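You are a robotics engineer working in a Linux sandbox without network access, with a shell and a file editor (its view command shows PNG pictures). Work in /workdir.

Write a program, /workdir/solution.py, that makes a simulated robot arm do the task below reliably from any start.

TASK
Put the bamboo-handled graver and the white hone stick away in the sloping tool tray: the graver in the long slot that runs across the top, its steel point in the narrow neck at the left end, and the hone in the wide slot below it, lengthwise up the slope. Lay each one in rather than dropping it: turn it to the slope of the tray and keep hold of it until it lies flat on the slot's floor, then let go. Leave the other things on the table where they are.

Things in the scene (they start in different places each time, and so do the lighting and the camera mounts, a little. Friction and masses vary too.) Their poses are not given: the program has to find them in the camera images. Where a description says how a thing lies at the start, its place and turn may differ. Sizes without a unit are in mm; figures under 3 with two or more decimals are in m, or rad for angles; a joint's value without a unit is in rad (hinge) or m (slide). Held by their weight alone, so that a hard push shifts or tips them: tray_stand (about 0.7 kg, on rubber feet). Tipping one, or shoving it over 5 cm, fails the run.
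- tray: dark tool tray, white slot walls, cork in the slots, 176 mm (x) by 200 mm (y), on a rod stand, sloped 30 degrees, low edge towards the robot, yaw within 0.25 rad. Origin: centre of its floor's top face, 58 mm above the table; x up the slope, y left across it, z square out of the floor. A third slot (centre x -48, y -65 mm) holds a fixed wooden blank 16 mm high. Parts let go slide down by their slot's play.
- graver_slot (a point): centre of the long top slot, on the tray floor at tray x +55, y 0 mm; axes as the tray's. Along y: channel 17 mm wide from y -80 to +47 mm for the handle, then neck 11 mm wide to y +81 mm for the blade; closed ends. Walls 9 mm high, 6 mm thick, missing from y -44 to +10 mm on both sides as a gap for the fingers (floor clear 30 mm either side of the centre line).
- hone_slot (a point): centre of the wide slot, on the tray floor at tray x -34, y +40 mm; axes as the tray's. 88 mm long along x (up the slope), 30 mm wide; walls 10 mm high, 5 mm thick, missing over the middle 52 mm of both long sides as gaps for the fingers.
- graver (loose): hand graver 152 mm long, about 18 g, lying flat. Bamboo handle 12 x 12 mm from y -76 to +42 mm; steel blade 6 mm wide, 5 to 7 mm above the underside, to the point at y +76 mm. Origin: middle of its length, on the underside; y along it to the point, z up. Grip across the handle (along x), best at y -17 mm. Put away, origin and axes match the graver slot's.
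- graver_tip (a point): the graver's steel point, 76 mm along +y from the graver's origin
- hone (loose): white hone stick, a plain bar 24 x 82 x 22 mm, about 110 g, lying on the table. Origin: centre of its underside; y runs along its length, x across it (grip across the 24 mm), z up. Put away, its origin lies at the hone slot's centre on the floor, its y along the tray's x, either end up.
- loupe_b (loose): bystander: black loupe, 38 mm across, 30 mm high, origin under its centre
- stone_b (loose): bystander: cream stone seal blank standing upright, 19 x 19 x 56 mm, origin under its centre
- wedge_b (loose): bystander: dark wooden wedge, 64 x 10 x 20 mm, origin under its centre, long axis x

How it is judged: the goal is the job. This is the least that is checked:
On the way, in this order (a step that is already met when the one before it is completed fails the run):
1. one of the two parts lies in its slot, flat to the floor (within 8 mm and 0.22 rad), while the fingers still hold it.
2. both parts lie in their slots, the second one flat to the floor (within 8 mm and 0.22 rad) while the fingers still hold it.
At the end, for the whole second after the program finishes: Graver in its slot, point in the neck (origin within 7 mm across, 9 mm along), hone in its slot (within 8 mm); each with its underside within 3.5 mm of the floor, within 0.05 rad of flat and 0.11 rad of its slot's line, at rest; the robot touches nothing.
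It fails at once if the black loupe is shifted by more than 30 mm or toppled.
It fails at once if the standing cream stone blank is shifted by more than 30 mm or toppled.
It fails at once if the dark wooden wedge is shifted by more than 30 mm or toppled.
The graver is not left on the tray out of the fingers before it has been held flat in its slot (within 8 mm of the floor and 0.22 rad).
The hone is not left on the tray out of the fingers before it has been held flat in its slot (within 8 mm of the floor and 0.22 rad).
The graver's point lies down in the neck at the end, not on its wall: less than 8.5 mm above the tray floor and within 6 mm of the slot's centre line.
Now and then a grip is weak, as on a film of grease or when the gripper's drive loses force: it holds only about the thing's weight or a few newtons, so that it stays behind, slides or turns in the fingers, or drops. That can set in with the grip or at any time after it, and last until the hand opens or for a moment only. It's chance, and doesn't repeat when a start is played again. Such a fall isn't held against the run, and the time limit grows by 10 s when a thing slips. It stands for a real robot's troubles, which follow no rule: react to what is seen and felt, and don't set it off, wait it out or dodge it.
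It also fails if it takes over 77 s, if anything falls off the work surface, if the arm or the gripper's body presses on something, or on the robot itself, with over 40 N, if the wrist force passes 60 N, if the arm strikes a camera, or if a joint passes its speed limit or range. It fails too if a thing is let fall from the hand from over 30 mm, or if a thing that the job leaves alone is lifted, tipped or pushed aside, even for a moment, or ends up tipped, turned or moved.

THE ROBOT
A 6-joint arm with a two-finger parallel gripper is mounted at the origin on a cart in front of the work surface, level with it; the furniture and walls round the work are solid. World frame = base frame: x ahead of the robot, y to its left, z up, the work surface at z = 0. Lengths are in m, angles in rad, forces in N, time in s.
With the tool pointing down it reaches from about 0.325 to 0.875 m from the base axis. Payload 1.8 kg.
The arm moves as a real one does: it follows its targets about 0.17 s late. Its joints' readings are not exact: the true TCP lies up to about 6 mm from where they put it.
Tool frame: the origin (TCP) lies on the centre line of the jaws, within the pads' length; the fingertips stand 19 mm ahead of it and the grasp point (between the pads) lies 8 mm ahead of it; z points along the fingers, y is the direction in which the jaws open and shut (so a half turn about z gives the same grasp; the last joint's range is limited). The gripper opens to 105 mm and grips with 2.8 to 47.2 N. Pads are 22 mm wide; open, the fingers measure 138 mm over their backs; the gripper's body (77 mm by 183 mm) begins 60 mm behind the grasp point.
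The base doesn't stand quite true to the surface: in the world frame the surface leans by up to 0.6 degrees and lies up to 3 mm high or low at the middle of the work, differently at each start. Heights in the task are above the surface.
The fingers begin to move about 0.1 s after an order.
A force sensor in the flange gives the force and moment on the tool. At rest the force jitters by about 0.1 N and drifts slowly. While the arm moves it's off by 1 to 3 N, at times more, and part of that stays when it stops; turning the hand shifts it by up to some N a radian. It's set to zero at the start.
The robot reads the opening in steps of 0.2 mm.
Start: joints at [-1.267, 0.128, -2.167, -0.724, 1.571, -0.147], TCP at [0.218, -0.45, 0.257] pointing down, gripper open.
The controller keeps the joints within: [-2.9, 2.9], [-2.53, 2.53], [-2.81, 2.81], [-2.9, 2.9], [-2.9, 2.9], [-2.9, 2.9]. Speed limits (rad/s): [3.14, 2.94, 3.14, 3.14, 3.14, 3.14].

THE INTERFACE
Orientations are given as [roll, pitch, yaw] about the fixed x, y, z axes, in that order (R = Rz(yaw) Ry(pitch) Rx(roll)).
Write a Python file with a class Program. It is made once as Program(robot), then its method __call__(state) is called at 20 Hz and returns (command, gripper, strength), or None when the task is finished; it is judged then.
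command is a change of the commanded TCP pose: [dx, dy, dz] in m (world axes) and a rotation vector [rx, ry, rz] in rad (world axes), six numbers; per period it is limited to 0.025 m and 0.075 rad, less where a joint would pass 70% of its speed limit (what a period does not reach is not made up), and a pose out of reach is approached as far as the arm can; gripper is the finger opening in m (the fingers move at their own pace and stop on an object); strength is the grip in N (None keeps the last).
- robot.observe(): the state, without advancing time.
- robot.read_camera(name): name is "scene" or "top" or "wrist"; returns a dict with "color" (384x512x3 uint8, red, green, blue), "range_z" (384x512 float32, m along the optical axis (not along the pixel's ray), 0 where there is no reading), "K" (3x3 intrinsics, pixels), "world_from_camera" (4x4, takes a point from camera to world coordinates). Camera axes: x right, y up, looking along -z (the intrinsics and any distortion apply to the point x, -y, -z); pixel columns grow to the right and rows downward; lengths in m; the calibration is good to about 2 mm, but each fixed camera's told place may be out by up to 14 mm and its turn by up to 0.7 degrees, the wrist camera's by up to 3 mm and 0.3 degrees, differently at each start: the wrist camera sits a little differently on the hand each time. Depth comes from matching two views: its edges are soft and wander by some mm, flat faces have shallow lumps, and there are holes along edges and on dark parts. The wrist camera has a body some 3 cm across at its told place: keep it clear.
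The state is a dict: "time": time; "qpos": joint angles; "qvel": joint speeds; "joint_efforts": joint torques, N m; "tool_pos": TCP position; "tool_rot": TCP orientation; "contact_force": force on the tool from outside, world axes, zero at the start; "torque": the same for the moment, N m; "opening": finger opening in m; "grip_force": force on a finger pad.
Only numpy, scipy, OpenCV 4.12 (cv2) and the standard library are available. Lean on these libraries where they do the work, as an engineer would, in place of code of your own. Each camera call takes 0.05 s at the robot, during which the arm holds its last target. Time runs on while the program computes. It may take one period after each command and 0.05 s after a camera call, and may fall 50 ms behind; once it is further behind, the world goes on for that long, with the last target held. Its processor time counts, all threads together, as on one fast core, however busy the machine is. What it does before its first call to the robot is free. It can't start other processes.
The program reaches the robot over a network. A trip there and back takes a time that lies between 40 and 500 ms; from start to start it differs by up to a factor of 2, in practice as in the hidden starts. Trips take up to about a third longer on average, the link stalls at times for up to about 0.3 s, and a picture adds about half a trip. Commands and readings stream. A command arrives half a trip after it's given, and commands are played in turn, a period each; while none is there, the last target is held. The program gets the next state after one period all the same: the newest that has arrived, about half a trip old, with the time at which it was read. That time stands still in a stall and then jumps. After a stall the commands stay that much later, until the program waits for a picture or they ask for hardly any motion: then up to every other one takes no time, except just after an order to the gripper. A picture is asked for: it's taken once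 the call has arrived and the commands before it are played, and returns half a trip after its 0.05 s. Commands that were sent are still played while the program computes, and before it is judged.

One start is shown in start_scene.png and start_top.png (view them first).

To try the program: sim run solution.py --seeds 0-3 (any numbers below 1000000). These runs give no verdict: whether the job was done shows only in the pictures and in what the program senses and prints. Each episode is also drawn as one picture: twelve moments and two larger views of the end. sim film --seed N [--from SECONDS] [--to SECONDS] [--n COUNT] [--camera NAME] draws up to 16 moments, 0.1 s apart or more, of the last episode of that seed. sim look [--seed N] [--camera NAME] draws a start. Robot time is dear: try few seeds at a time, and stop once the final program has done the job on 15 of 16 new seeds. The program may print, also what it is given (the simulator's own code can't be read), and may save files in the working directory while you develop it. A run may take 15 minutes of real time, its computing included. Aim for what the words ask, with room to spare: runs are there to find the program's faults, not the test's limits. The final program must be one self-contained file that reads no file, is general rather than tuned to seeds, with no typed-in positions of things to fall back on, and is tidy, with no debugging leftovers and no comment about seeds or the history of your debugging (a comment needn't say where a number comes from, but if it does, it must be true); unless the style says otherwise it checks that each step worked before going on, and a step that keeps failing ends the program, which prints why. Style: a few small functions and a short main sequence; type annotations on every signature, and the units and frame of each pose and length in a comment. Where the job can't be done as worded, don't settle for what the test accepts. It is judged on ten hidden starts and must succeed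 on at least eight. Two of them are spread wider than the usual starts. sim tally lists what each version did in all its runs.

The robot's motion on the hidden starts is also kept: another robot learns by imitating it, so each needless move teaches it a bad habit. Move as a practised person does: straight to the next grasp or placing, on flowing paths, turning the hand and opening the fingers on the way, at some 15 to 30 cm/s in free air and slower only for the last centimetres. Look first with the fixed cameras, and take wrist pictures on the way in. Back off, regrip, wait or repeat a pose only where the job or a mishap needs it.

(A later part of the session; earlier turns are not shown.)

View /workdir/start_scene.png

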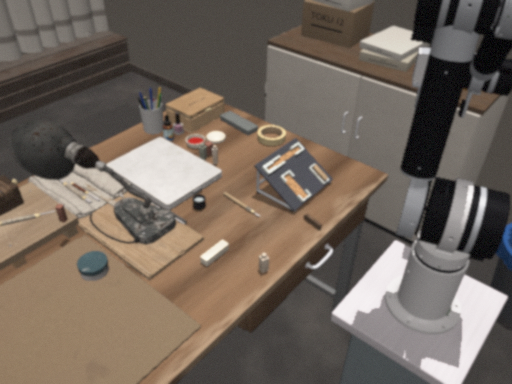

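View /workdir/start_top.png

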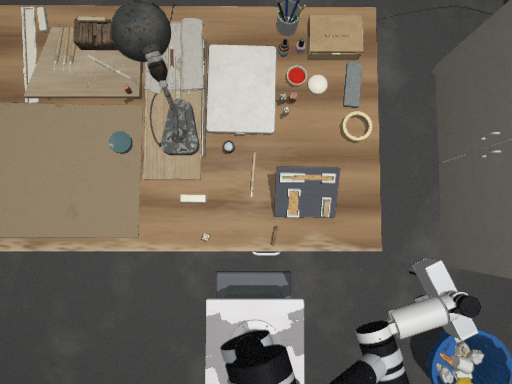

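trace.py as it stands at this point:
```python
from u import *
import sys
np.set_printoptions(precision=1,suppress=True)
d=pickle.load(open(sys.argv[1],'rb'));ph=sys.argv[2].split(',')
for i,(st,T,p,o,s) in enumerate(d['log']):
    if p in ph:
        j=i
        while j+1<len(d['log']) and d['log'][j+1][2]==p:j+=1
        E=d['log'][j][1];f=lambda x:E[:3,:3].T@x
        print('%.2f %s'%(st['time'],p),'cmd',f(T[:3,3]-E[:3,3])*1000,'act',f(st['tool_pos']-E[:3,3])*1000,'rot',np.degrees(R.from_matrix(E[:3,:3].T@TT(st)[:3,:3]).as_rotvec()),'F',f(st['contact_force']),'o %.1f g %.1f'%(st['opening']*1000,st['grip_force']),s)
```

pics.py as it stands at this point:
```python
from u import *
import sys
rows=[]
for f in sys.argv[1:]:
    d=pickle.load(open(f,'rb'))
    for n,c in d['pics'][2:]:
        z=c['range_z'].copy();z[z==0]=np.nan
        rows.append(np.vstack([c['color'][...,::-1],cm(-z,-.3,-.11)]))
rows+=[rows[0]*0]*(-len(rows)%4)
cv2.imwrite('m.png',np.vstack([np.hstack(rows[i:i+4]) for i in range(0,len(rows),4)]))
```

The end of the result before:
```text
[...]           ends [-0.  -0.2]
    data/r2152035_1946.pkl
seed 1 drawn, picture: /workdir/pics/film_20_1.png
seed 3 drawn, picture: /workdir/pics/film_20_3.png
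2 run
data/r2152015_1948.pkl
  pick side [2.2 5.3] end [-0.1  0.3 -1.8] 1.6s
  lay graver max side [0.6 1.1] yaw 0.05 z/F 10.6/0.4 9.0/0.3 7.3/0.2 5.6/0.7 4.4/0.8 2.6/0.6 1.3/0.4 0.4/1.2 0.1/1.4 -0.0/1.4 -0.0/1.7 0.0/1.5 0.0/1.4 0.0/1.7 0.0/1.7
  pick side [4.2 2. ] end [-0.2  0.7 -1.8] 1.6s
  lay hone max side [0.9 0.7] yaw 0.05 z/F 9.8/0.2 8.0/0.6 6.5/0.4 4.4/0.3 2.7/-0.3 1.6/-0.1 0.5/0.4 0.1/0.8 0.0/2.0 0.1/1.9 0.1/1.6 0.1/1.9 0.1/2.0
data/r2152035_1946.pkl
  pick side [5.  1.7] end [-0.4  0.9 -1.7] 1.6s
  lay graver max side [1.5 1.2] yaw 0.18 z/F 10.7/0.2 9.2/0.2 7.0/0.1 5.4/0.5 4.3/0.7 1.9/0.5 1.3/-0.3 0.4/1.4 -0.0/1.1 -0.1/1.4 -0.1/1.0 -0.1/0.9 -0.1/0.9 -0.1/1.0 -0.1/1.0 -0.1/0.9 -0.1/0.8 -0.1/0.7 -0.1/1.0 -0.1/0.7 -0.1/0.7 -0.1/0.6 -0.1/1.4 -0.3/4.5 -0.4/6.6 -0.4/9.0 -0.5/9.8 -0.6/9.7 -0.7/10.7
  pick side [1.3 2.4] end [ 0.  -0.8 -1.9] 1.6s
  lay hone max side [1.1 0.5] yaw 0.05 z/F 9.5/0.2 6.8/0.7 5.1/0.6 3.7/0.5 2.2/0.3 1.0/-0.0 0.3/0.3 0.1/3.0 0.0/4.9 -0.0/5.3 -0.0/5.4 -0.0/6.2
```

View /workdir/pics/film_20_3.png

```bash
cd /workdir; python3 trace.py data/r2152015_1948.pkl pick | head -34;  python3 trace.py data/r2152035_1946.pkl lay_in | head -50; python3 pics.py data/r2152015_1948.pkl data/r2152035_1946.pkl
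```

View /workdir/m.png

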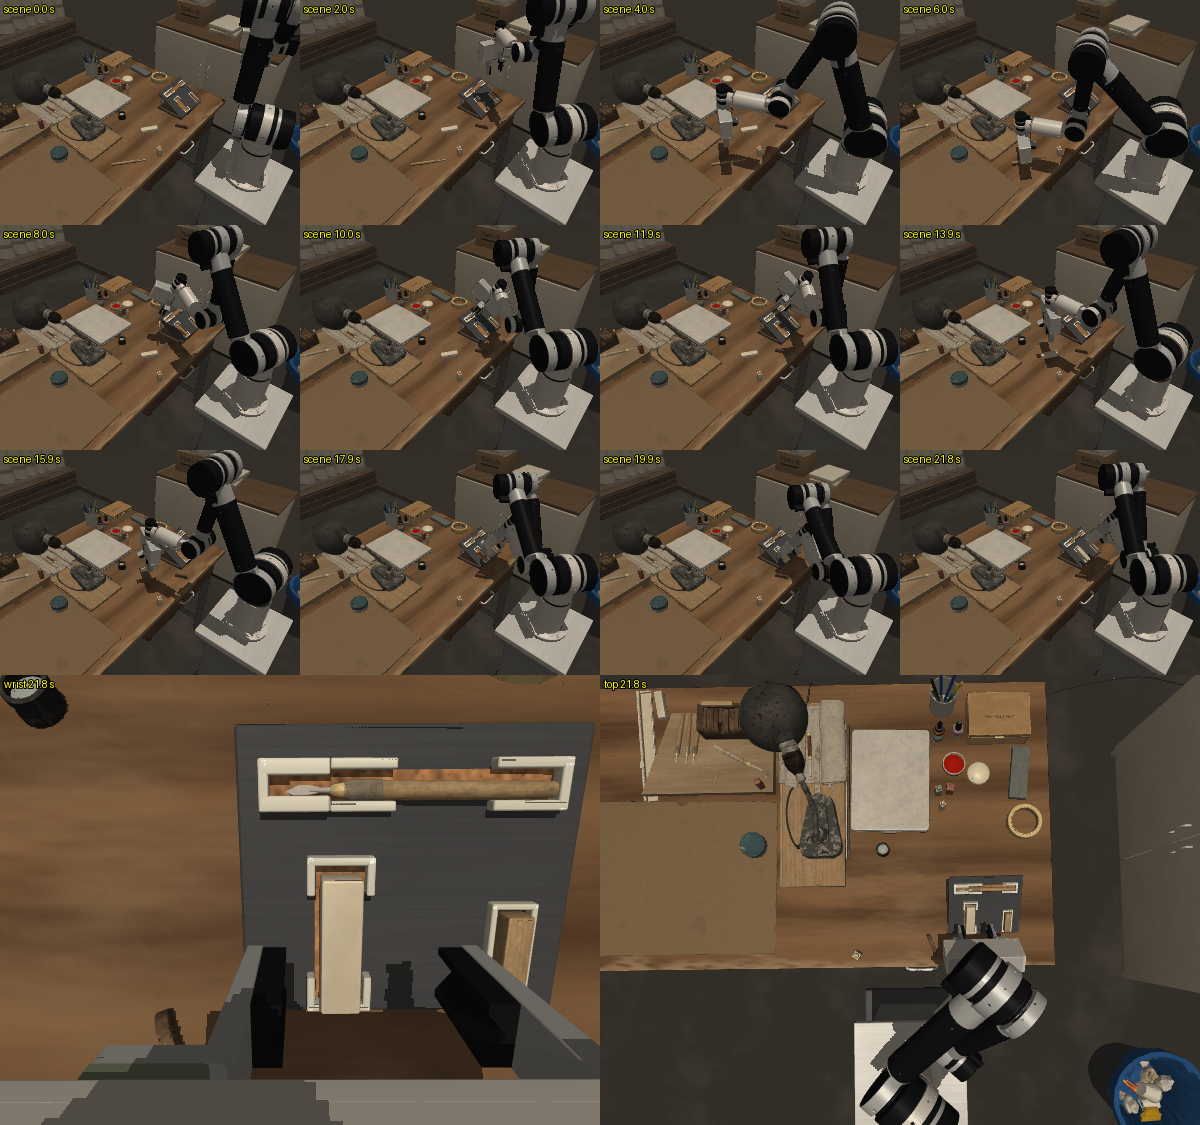

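```text
3.47 pick cmd [  -7.7   15.8 -119. ] act [   7.8  -13.  -129.9] rot [ 0.9 -0.1 -3. ] F [ 2.7  3.9 -0.1] o 60.1 g 0.0 25.0
3.75 pick cmd [  -7.5   15.3 -116.8] act [  -7.6   12.6 -123.7] rot [ 0.8  0.  -0.8] F [2.6 3.4 0.3] o 60.1 g 0.0 25.0
3.80 pick cmd [  -7.    14.2 -111.7] act [  -7.7   13.4 -123.1] rot [ 0.7  0.  -0.7] F [2.9 3.6 0.2] o 60.1 g 0.0 25.0
3.85 pick cmd [  -6.1   12.4 -103.2] act [  -7.7   13.9 -122.5] rot [ 0.7  0.1 -0.6] F [2.8 3.9 0.3] o 60.1 g 0.0 25.0
3.90 pick cmd [ -4.9  10.  -91.8] act [  -7.5   14.  -122. ] rot [ 0.7  0.1 -0.6] F [ 3.3  4.2 -0.1] o 60.1 g 0.0 25.0
3.94 pick cmd [ -3.6   7.2 -78.8] act [  -7.4   14.  -121.6] rot [ 0.7  0.1 -0.6] F [3.3 3.8 0.1] o 56.9 g 0.0 25.0
3.99 pick cmd [ -2.3   4.6 -65.9] act [  -7.4   14.  -120.8] rot [ 0.7  0.1 -0.6] F [ 3.4  4.2 -0.3] o 49.6 g 0.0 25.0
4.03 pick cmd [ -1.3   2.5 -54.1] act [  -7.6   13.8 -119.7] rot [ 0.8  0.1 -0.6] F [ 3.3  4.1 -0.2] o 42.4 g 0.0 25.0
4.08 pick cmd [ -0.5   1.1 -43.8] act [  -7.9   13.2 -117.4] rot [ 0.9 -0.  -0.5] F [ 3.1  4.2 -0.9] o 35.6 g 0.0 25.0
4.15 pick cmd [ -0.2   0.3 -35.1] act [  -8.    11.1 -110.7] rot [ 1.  -0.2 -0.5] F [ 3.2  3.8 -1.5] o 33.0 g 0.0 25.0
4.20 pick cmd [ -0.    0.  -27.5] act [  -7.6    9.1 -102.4] rot [ 1.1 -0.2 -0.5] F [ 3.7  3.9 -1.1] o 32.4 g 0.0 25.0
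4.24 pick cmd [ -0.    0.  -20.7] act [ -7.    7.3 -93.4] rot [ 1.  -0.2 -0.5] F [ 3.4  3.9 -0.5] o 32.2 g 0.0 25.0
4.30 pick cmd [ -0.    0.  -14.8] act [ -6.1   4.8 -79.1] rot [ 0.8 -0.1 -0.4] F [ 2.7  3.3 -0.3] o 32.0 g 0.0 25.0
4.34 pick cmd [-0.   0.  -9.9] act [ -5.    3.6 -68.3] rot [ 0.6  0.  -0.3] F [ 3.2  3.2 -0.5] o 32.0 g 0.0 25.0
4.40 pick cmd [-0.   0.  -6.3] act [ -3.    2.9 -53.7] rot [ 0.3  0.3 -0.2] F [ 3.1  3.9 -0.9] o 32.0 g 0.0 25.0
4.44 pick cmd [-0.   0.  -3.8] act [ -1.7   2.9 -44.4] rot [ 0.1  0.4 -0.2] F [ 3.6  3.4 -0.2] o 32.0 g 0.0 25.0
4.49 pick cmd [-0.   0.  -2.1] act [ -0.2   3.3 -34.7] rot [-0.1  0.6 -0.2] F [ 2.6  4.  -0.1] o 32.0 g 0.0 25.0
4.55 pick cmd [-0.  0. -1.] act [  1.1   4.2 -25.1] rot [-0.2  0.7 -0.2] F [ 2.8  3.4 -0.3] o 32.0 g 0.0 25.0
4.60 pick cmd [-0.   0.  -0.3] act [  1.6   4.7 -18.3] rot [-0.3  0.7 -0.2] F [ 3.1  3.2 -0.2] o 32.0 g 0.0 25.0
4.65 pick cmd [-0.   0.  -0.1] act [  1.9   4.9 -12.8] rot [-0.3  0.8 -0.2] F [ 3.5  2.9 -0.2] o 32.0 g 0.0 25.0
4.70 pick cmd [0. 0. 0.] act [ 2.2  5.1 -8.3] rot [-0.4  0.8 -0.2] F [3.6 3.4 0.6] o 32.0 g 0.0 25.0
4.75 pick cmd [0. 0. 0.] act [ 2.2  5.3 -4.8] rot [-0.4  0.8 -0.2] F [ 2.8  3.9 -0.1] o 32.0 g 0.0 25.0
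4.79 pick cmd [0. 0. 0.] act [ 1.8  5.  -3. ] rot [-0.4  0.7 -0.3] F [ 3.3  4.1 -0.1] o 32.0 g 0.0 25.0
4.84 pick cmd [0. 0. 0.] act [ 1.1  4.4 -1.8] rot [-0.3  0.6 -0.3] F [3.1 3.6 0. ] o 32.0 g 0.0 25.0
4.88 pick cmd [0. 0. 0.] act [ 0.6  3.8 -1.5] rot [-0.2  0.5 -0.3] F [ 3.   3.7 -0.3] o 32.0 g 0.0 25.0
4.95 pick cmd [0. 0. 0.] act [ 0.1  2.3 -1.3] rot [-0.1  0.3 -0.2] F [3.7 3.7 0. ] o 32.0 g 0.0 25.0
5.00 pick cmd [0. 0. 0.] act [-0.1  1.5 -1.5] rot [-0.   0.2 -0.2] F [ 3.9  3.9 -0.2] o 30.6 g 0.0 25.0
5.05 pick cmd [0. 0. 0.] act [-0.1  0.8 -1.7] rot [ 0.   0.2 -0.1] F [ 3.4  4.2 -0.1] o 24.3 g 0.0 25.0
5.10 pick cmd [0. 0. 0.] act [-0.1  0.3 -1.8] rot [ 0.   0.1 -0.1] F [2.9 4.2 0.4] o 15.9 g 0.0 25.0
12.21 pick cmd [   0.3   -1.1 -119. ] act [  -1.    23.6 -121.3] rot [-0.9  3.5  9. ] F [ 4.8 -5.9 -1.2] o 60.1 g 0.0 25.0
12.47 pick cmd [   0.3   -1.  -116.7] act [  -0.6    3.7 -120.9] rot [-0.5  1.4  0.8] F [ 4.6 -6.3 -0.7] o 60.1 g 0.0 25.0
12.53 pick cmd [   0.3   -1.  -111.5] act [  -0.6    2.3 -120.4] rot [-0.5  1.2  0.3] F [ 4.4 -6.1 -0.3] o 60.1 g 0.0 25.0
12.57 pick cmd [   0.2   -0.8 -102.7] act [  -0.6    1.8 -120.2] rot [-0.4  1.2  0.2] F [ 4.7 -6.  -0.4] o 60.1 g 0.0 25.0
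12.62 pick cmd [  0.2  -0.7 -91. ] act [  -0.4    1.1 -120.1] rot [-0.4  1.1 -0. ] F [ 4.7 -6.3 -0.4] o 60.1 g 0.0 25.0
8.35 lay_in cmd [ -3.3  -2.8 -65.3] act [-38.6 -18.9 -59. ] rot [-2.2  0.3 -9.4] F [ 0.7 -0.9 -0.1] o 10.9 g 25.0 25.0
8.66 lay_in cmd [ -3.1  -2.7 -64.2] act [ -5.4  -7.6 -66.4] rot [-0.4  0.6 -0.7] F [ 0.2 -0.1 -0.1] o 10.9 g 25.0 25.0
8.71 lay_in cmd [ -2.8  -2.4 -61.6] act [ -4.8  -6.7 -66.4] rot [-0.4  0.6 -0.4] F [ 0.5 -0.2  0.2] o 10.9 g 25.0 25.0
8.77 lay_in cmd [ -2.2  -2.  -57.3] act [ -4.3  -5.9 -66.3] rot [-0.4  0.6 -0.2] F [ 0.3 -0.  -0.1] o 10.9 g 25.0 25.0
8.82 lay_in cmd [ -1.5  -1.4 -51.5] act [ -3.8  -5.6 -66.3] rot [-0.4  0.6 -0.1] F [ 0.6 -0.3  0.3] o 10.9 g 25.0 25.0
8.85 lay_in cmd [ -0.8  -0.9 -44.8] act [ -3.7  -5.4 -66.2] rot [-0.4  0.6 -0.1] F [ 0.8 -0.2 -0.2] o 10.9 g 25.0 25.0
8.92 lay_in cmd [ -0.2  -0.4 -37.9] act [ -3.8  -5.1 -65.6] rot [-0.3  0.5 -0.1] F [ 0.7 -0.3 -0.4] o 10.9 g 25.0 25.0
8.96 lay_in cmd [  0.1  -0.1 -31.5] act [ -4.   -4.4 -64.6] rot [-0.4  0.5 -0. ] F [ 0.2 -0.3 -0.3] o 10.9 g 25.0 25.0
9.00 lay_in cmd [  0.2  -0.  -25.9] act [ -3.6  -4.  -62.9] rot [-0.3  0.5 -0. ] F [ 0.7 -0.6 -0.1] o 10.9 g 25.0 25.0
9.06 lay_in cmd [  0.2   0.  -21.4] act [ -2.3  -3.9 -59. ] rot [-0.2  0.5 -0. ] F [-0.  -0.4 -0.6] o 10.9 g 25.0 25.0
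9.12 lay_in cmd [  0.2   0.  -18. ] act [ -0.8  -2.9 -53.1] rot [-0.1  0.4  0.1] F [ 0.9 -0.8  0.1] o 10.9 g 25.0 25.0
9.15 lay_in cmd [  0.1   0.  -15.6] act [  0.1  -1.9 -49.3] rot [-0.2  0.4  0.1] F [ 1.  -0.6 -0.2] o 10.9 g 25.0 6.0
9.22 lay_in cmd [  0.1   0.  -13.5] act [  1.6   0.1 -41. ] rot [-0.2  0.3  0.3] F [ 0.5  0.1 -0.6] o 10.9 g 25.0 6.0
9.26 lay_in cmd [  0.1   0.  -11.5] act [  2.1   1.2 -35.8] rot [-0.3  0.2  0.3] F [ 0.6  0.1 -0.5] o 10.9 g 25.0 6.0
9.29 lay_in cmd [ 0.1  0.  -9.5] act [  2.3   1.9 -31.7] rot [-0.3  0.2  0.4] F [ 0.9  0.1 -0.6] o 11.1 g 6.0 6.0
9.36 lay_in cmd [ 0.1  0.  -7.5] act [  2.4   3.1 -24.7] rot [-0.4  0.1  0.5] F [ 0.9  0.2 -0.4] o 11.1 g 6.0 6.0
9.41 lay_in cmd [ 0.1  0.  -5.6] act [  2.2   3.1 -20.7] rot [-0.3 -0.   0.5] F [ 0.7  0.2 -0. ] o 11.1 g 6.0 6.0
9.47 lay_in cmd [ 0.   0.  -3.9] act [  2.    2.5 -17.2] rot [-0.3  0.   0.4] F [ 1.  -0.  -0.5] o 11.1 g 6.0 6.0
9.51 lay_in cmd [ 0.   0.  -2.6] act [  1.8   1.8 -15.3] rot [-0.2  0.1  0.3] F [ 0.8 -0.7 -0.1] o 11.1 g 6.0 6.0
9.57 lay_in cmd [ 0.   0.  -1.9] act [  1.5   0.7 -13.2] rot [-0.1  0.1  0.2] F [ 1.2 -0.6 -0.7] o 11.1 g 6.0 6.0
9.61 lay_in cmd [ 0.   0.  -1.6] act [  1.4   0.  -11.7] rot [-0.   0.1  0.1] F [ 0.9  0.  -0.7] o 11.1 g 6.0 6.0
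9.67 lay_in cmd [ 0.  -0.  -1.5] act [ 1.1 -0.6 -9.6] rot [0.  0.2 0.1] F [ 0.9 -0.4 -0.6] o 11.1 g 6.0 6.0
9.71 lay_in cmd [ 0.  -0.  -1.5] act [ 0.9 -0.8 -8. ] rot [0.  0.1 0. ] F [ 1.1  0.  -0.9] o 11.1 g 6.0 6.0
9.74 lay_in cmd [ 0.  -0.  -1.5] act [ 0.8 -0.8 -6.8] rot [0.  0.1 0. ] F [ 1.2 -0.3 -1.1] o 11.1 g 6.0 6.0
9.82 lay_in cmd [ 0.  -0.  -1.5] act [ 0.6 -0.7 -4.5] rot [0.  0.1 0. ] F [ 0.9 -0.7 -1. ] o 11.1 g 6.0 6.0
9.84 lay_in cmd [ 0.  -0.  -1.5] act [ 0.5 -0.6 -3.8] rot [-0.   0.1 -0. ] F [ 0.9  0.3 -0.2] o 11.1 g 6.0 6.0
9.90 lay_in cmd [ 0.  -0.  -1.5] act [ 0.4 -0.4 -2.9] rot [-0.   0.1 -0. ] F [ 0.5  0.  -1.9] o 11.1 g 6.0 6.0
9.97 lay_in cmd [ 0.  -0.  -1.5] act [ 0.4 -0.5 -2.5] rot [-0.   0.1 -0. ] F [ 0.8  0.3 -1.5] o 11.1 g 6.0 6.0
10.01 lay_in cmd [ 0.  -0.  -1.5] act [ 0.4 -0.6 -2.5] rot [-0.   0.1 -0. ] F [ 0.7  0.5 -1.8] o 11.1 g 6.0 6.0
10.07 lay_in cmd [ 0.  -0.  -1.5] act [ 0.5 -0.7 -2.5] rot [-0.   0.1 -0. ] F [ 0.2  0.5 -1.5] o 11.1 g 6.0 6.0
10.12 lay_in cmd [ 0.  -0.  -1.5] act [ 0.5 -0.7 -2.5] rot [-0.   0.1 -0. ] F [ 0.4  0.9 -1.3] o 11.1 g 6.0 6.0
10.16 lay_in cmd [ 0.  -0.  -1.5] act [ 0.5 -0.7 -2.4] rot [-0.   0.1 -0. ] F [ 0.2  0.6 -1.3] o 11.1 g 6.0 6.0
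10.22 lay_in cmd [ 0.  -0.  -1.5] act [ 0.5 -0.8 -2.5] rot [-0.   0.1 -0. ] F [ 0.4  0.8 -1.5] o 11.1 g 6.0 6.0
10.27 lay_in cmd [ 0.  -0.  -1.5] act [ 0.5 -0.8 -2.5] rot [ 0.   0.1 -0. ] F [ 0.4  1.  -1.5] o 11.1 g 6.0 6.0
10.31 lay_in cmd [ 0.  -0.  -1.5] act [ 0.5 -0.8 -2.5] rot [ 0.   0.1 -0. ] F [ 0.6  0.9 -1.3] o 11.1 g 6.0 6.0
10.36 lay_in cmd [ 0.  -0.  -1.5] act [ 0.6 -0.8 -2.5] rot [ 0.   0.1 -0. ] F [ 0.6  0.7 -1.3] o 11.1 g 6.0 6.0
10.41 lay_in cmd [ 0.   0.  -1.4] act [ 0.6 -0.8 -2.5] rot [ 0.   0.1 -0. ] F [ 0.5  0.8 -1.1] o 11.1 g 6.0 6.0
10.46 lay_in cmd [ 0.   0.  -1.3] act [ 0.6 -0.8 -2.5] rot [ 0.   0.1 -0. ] F [ 0.4  1.  -1.5] o 11.1 g 6.0 6.0
10.51 lay_in cmd [ 0.   0.  -0.9] act [ 0.6 -0.8 -2.5] rot [ 0.   0.1 -0. ] F [ 0.5  0.7 -1.2] o 11.1 g 6.0 6.0
10.56 lay_in cmd [ 0.   0.  -0.6] act [ 0.6 -0.8 -2.5] rot [ 0.   0.1 -0. ] F [ 0.1  0.9 -1.2] o 11.1 g 6.0 6.0
10.61 lay_in cmd [ 0.   0.  -0.2] act [ 0.6 -0.9 -2.5] rot [ 0.   0.1 -0. ] F [ 0.3  0.7 -1. ] o 11.1 g 6.0 6.0
10.66 lay_in cmd [ 0.   0.  -0.1] act [ 0.6 -0.8 -2.4] rot [ 0.   0.1 -0. ] F [ 0.6  0.3 -1.8] o 11.1 g 6.0 6.0
10.71 lay_in cmd [0. 0. 0.] act [ 0.6 -0.8 -2.2] rot [ 0.   0.1 -0. ] F [-0.3  0.4 -4.9] o 11.1 g 6.0 6.0
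17.55 lay_in cmd [  1.3   0.4 -58.7] act [ 27.1 -37.7 -52.9] rot [-0.9 -4.7 21.4] F [-2.1 -0.2  0.4] o 23.3 g 25.0 25.0
18.00 lay_in cmd [  1.2   0.4 -57.5] act [  5.3  -2.  -57.4] rot [0.1 0.1 0.5] F [-1.9 -0.2  1. ] o 23.3 g 25.0 25.0
18.06 lay_in cmd [  1.1   0.3 -54.9] act [  5.2  -1.4 -58.2] rot [0.  0.2 0.1] F [-2.5 -0.1  0.8] o 23.3 g 25.0 25.0
18.11 lay_in cmd [  0.9   0.3 -50.6] act [  5.   -1.  -58.8] rot [ 0.   0.3 -0.1] F [-2.6  0.2  0.6] o 23.3 g 25.0 25.0
18.15 lay_in cmd [  0.6   0.2 -44.7] act [  4.9  -0.6 -59.1] rot [-0.   0.3 -0.1] F [-1.7  0.2  0.4] o 23.3 g 25.0 25.0
18.20 lay_in cmd [  0.3   0.1 -38. ] act [  4.8  -0.5 -59.2] rot [-0.1  0.3 -0.2] F [-1.5 -0.3  0.5] o 23.3 g 25.0 25.0
18.26 lay_in cmd [  0.2   0.1 -31.4] act [  4.3  -0.7 -58.7] rot [-0.   0.3 -0.1] F [-1.6 -0.3  0.7] o 23.3 g 25.0 25.0
```

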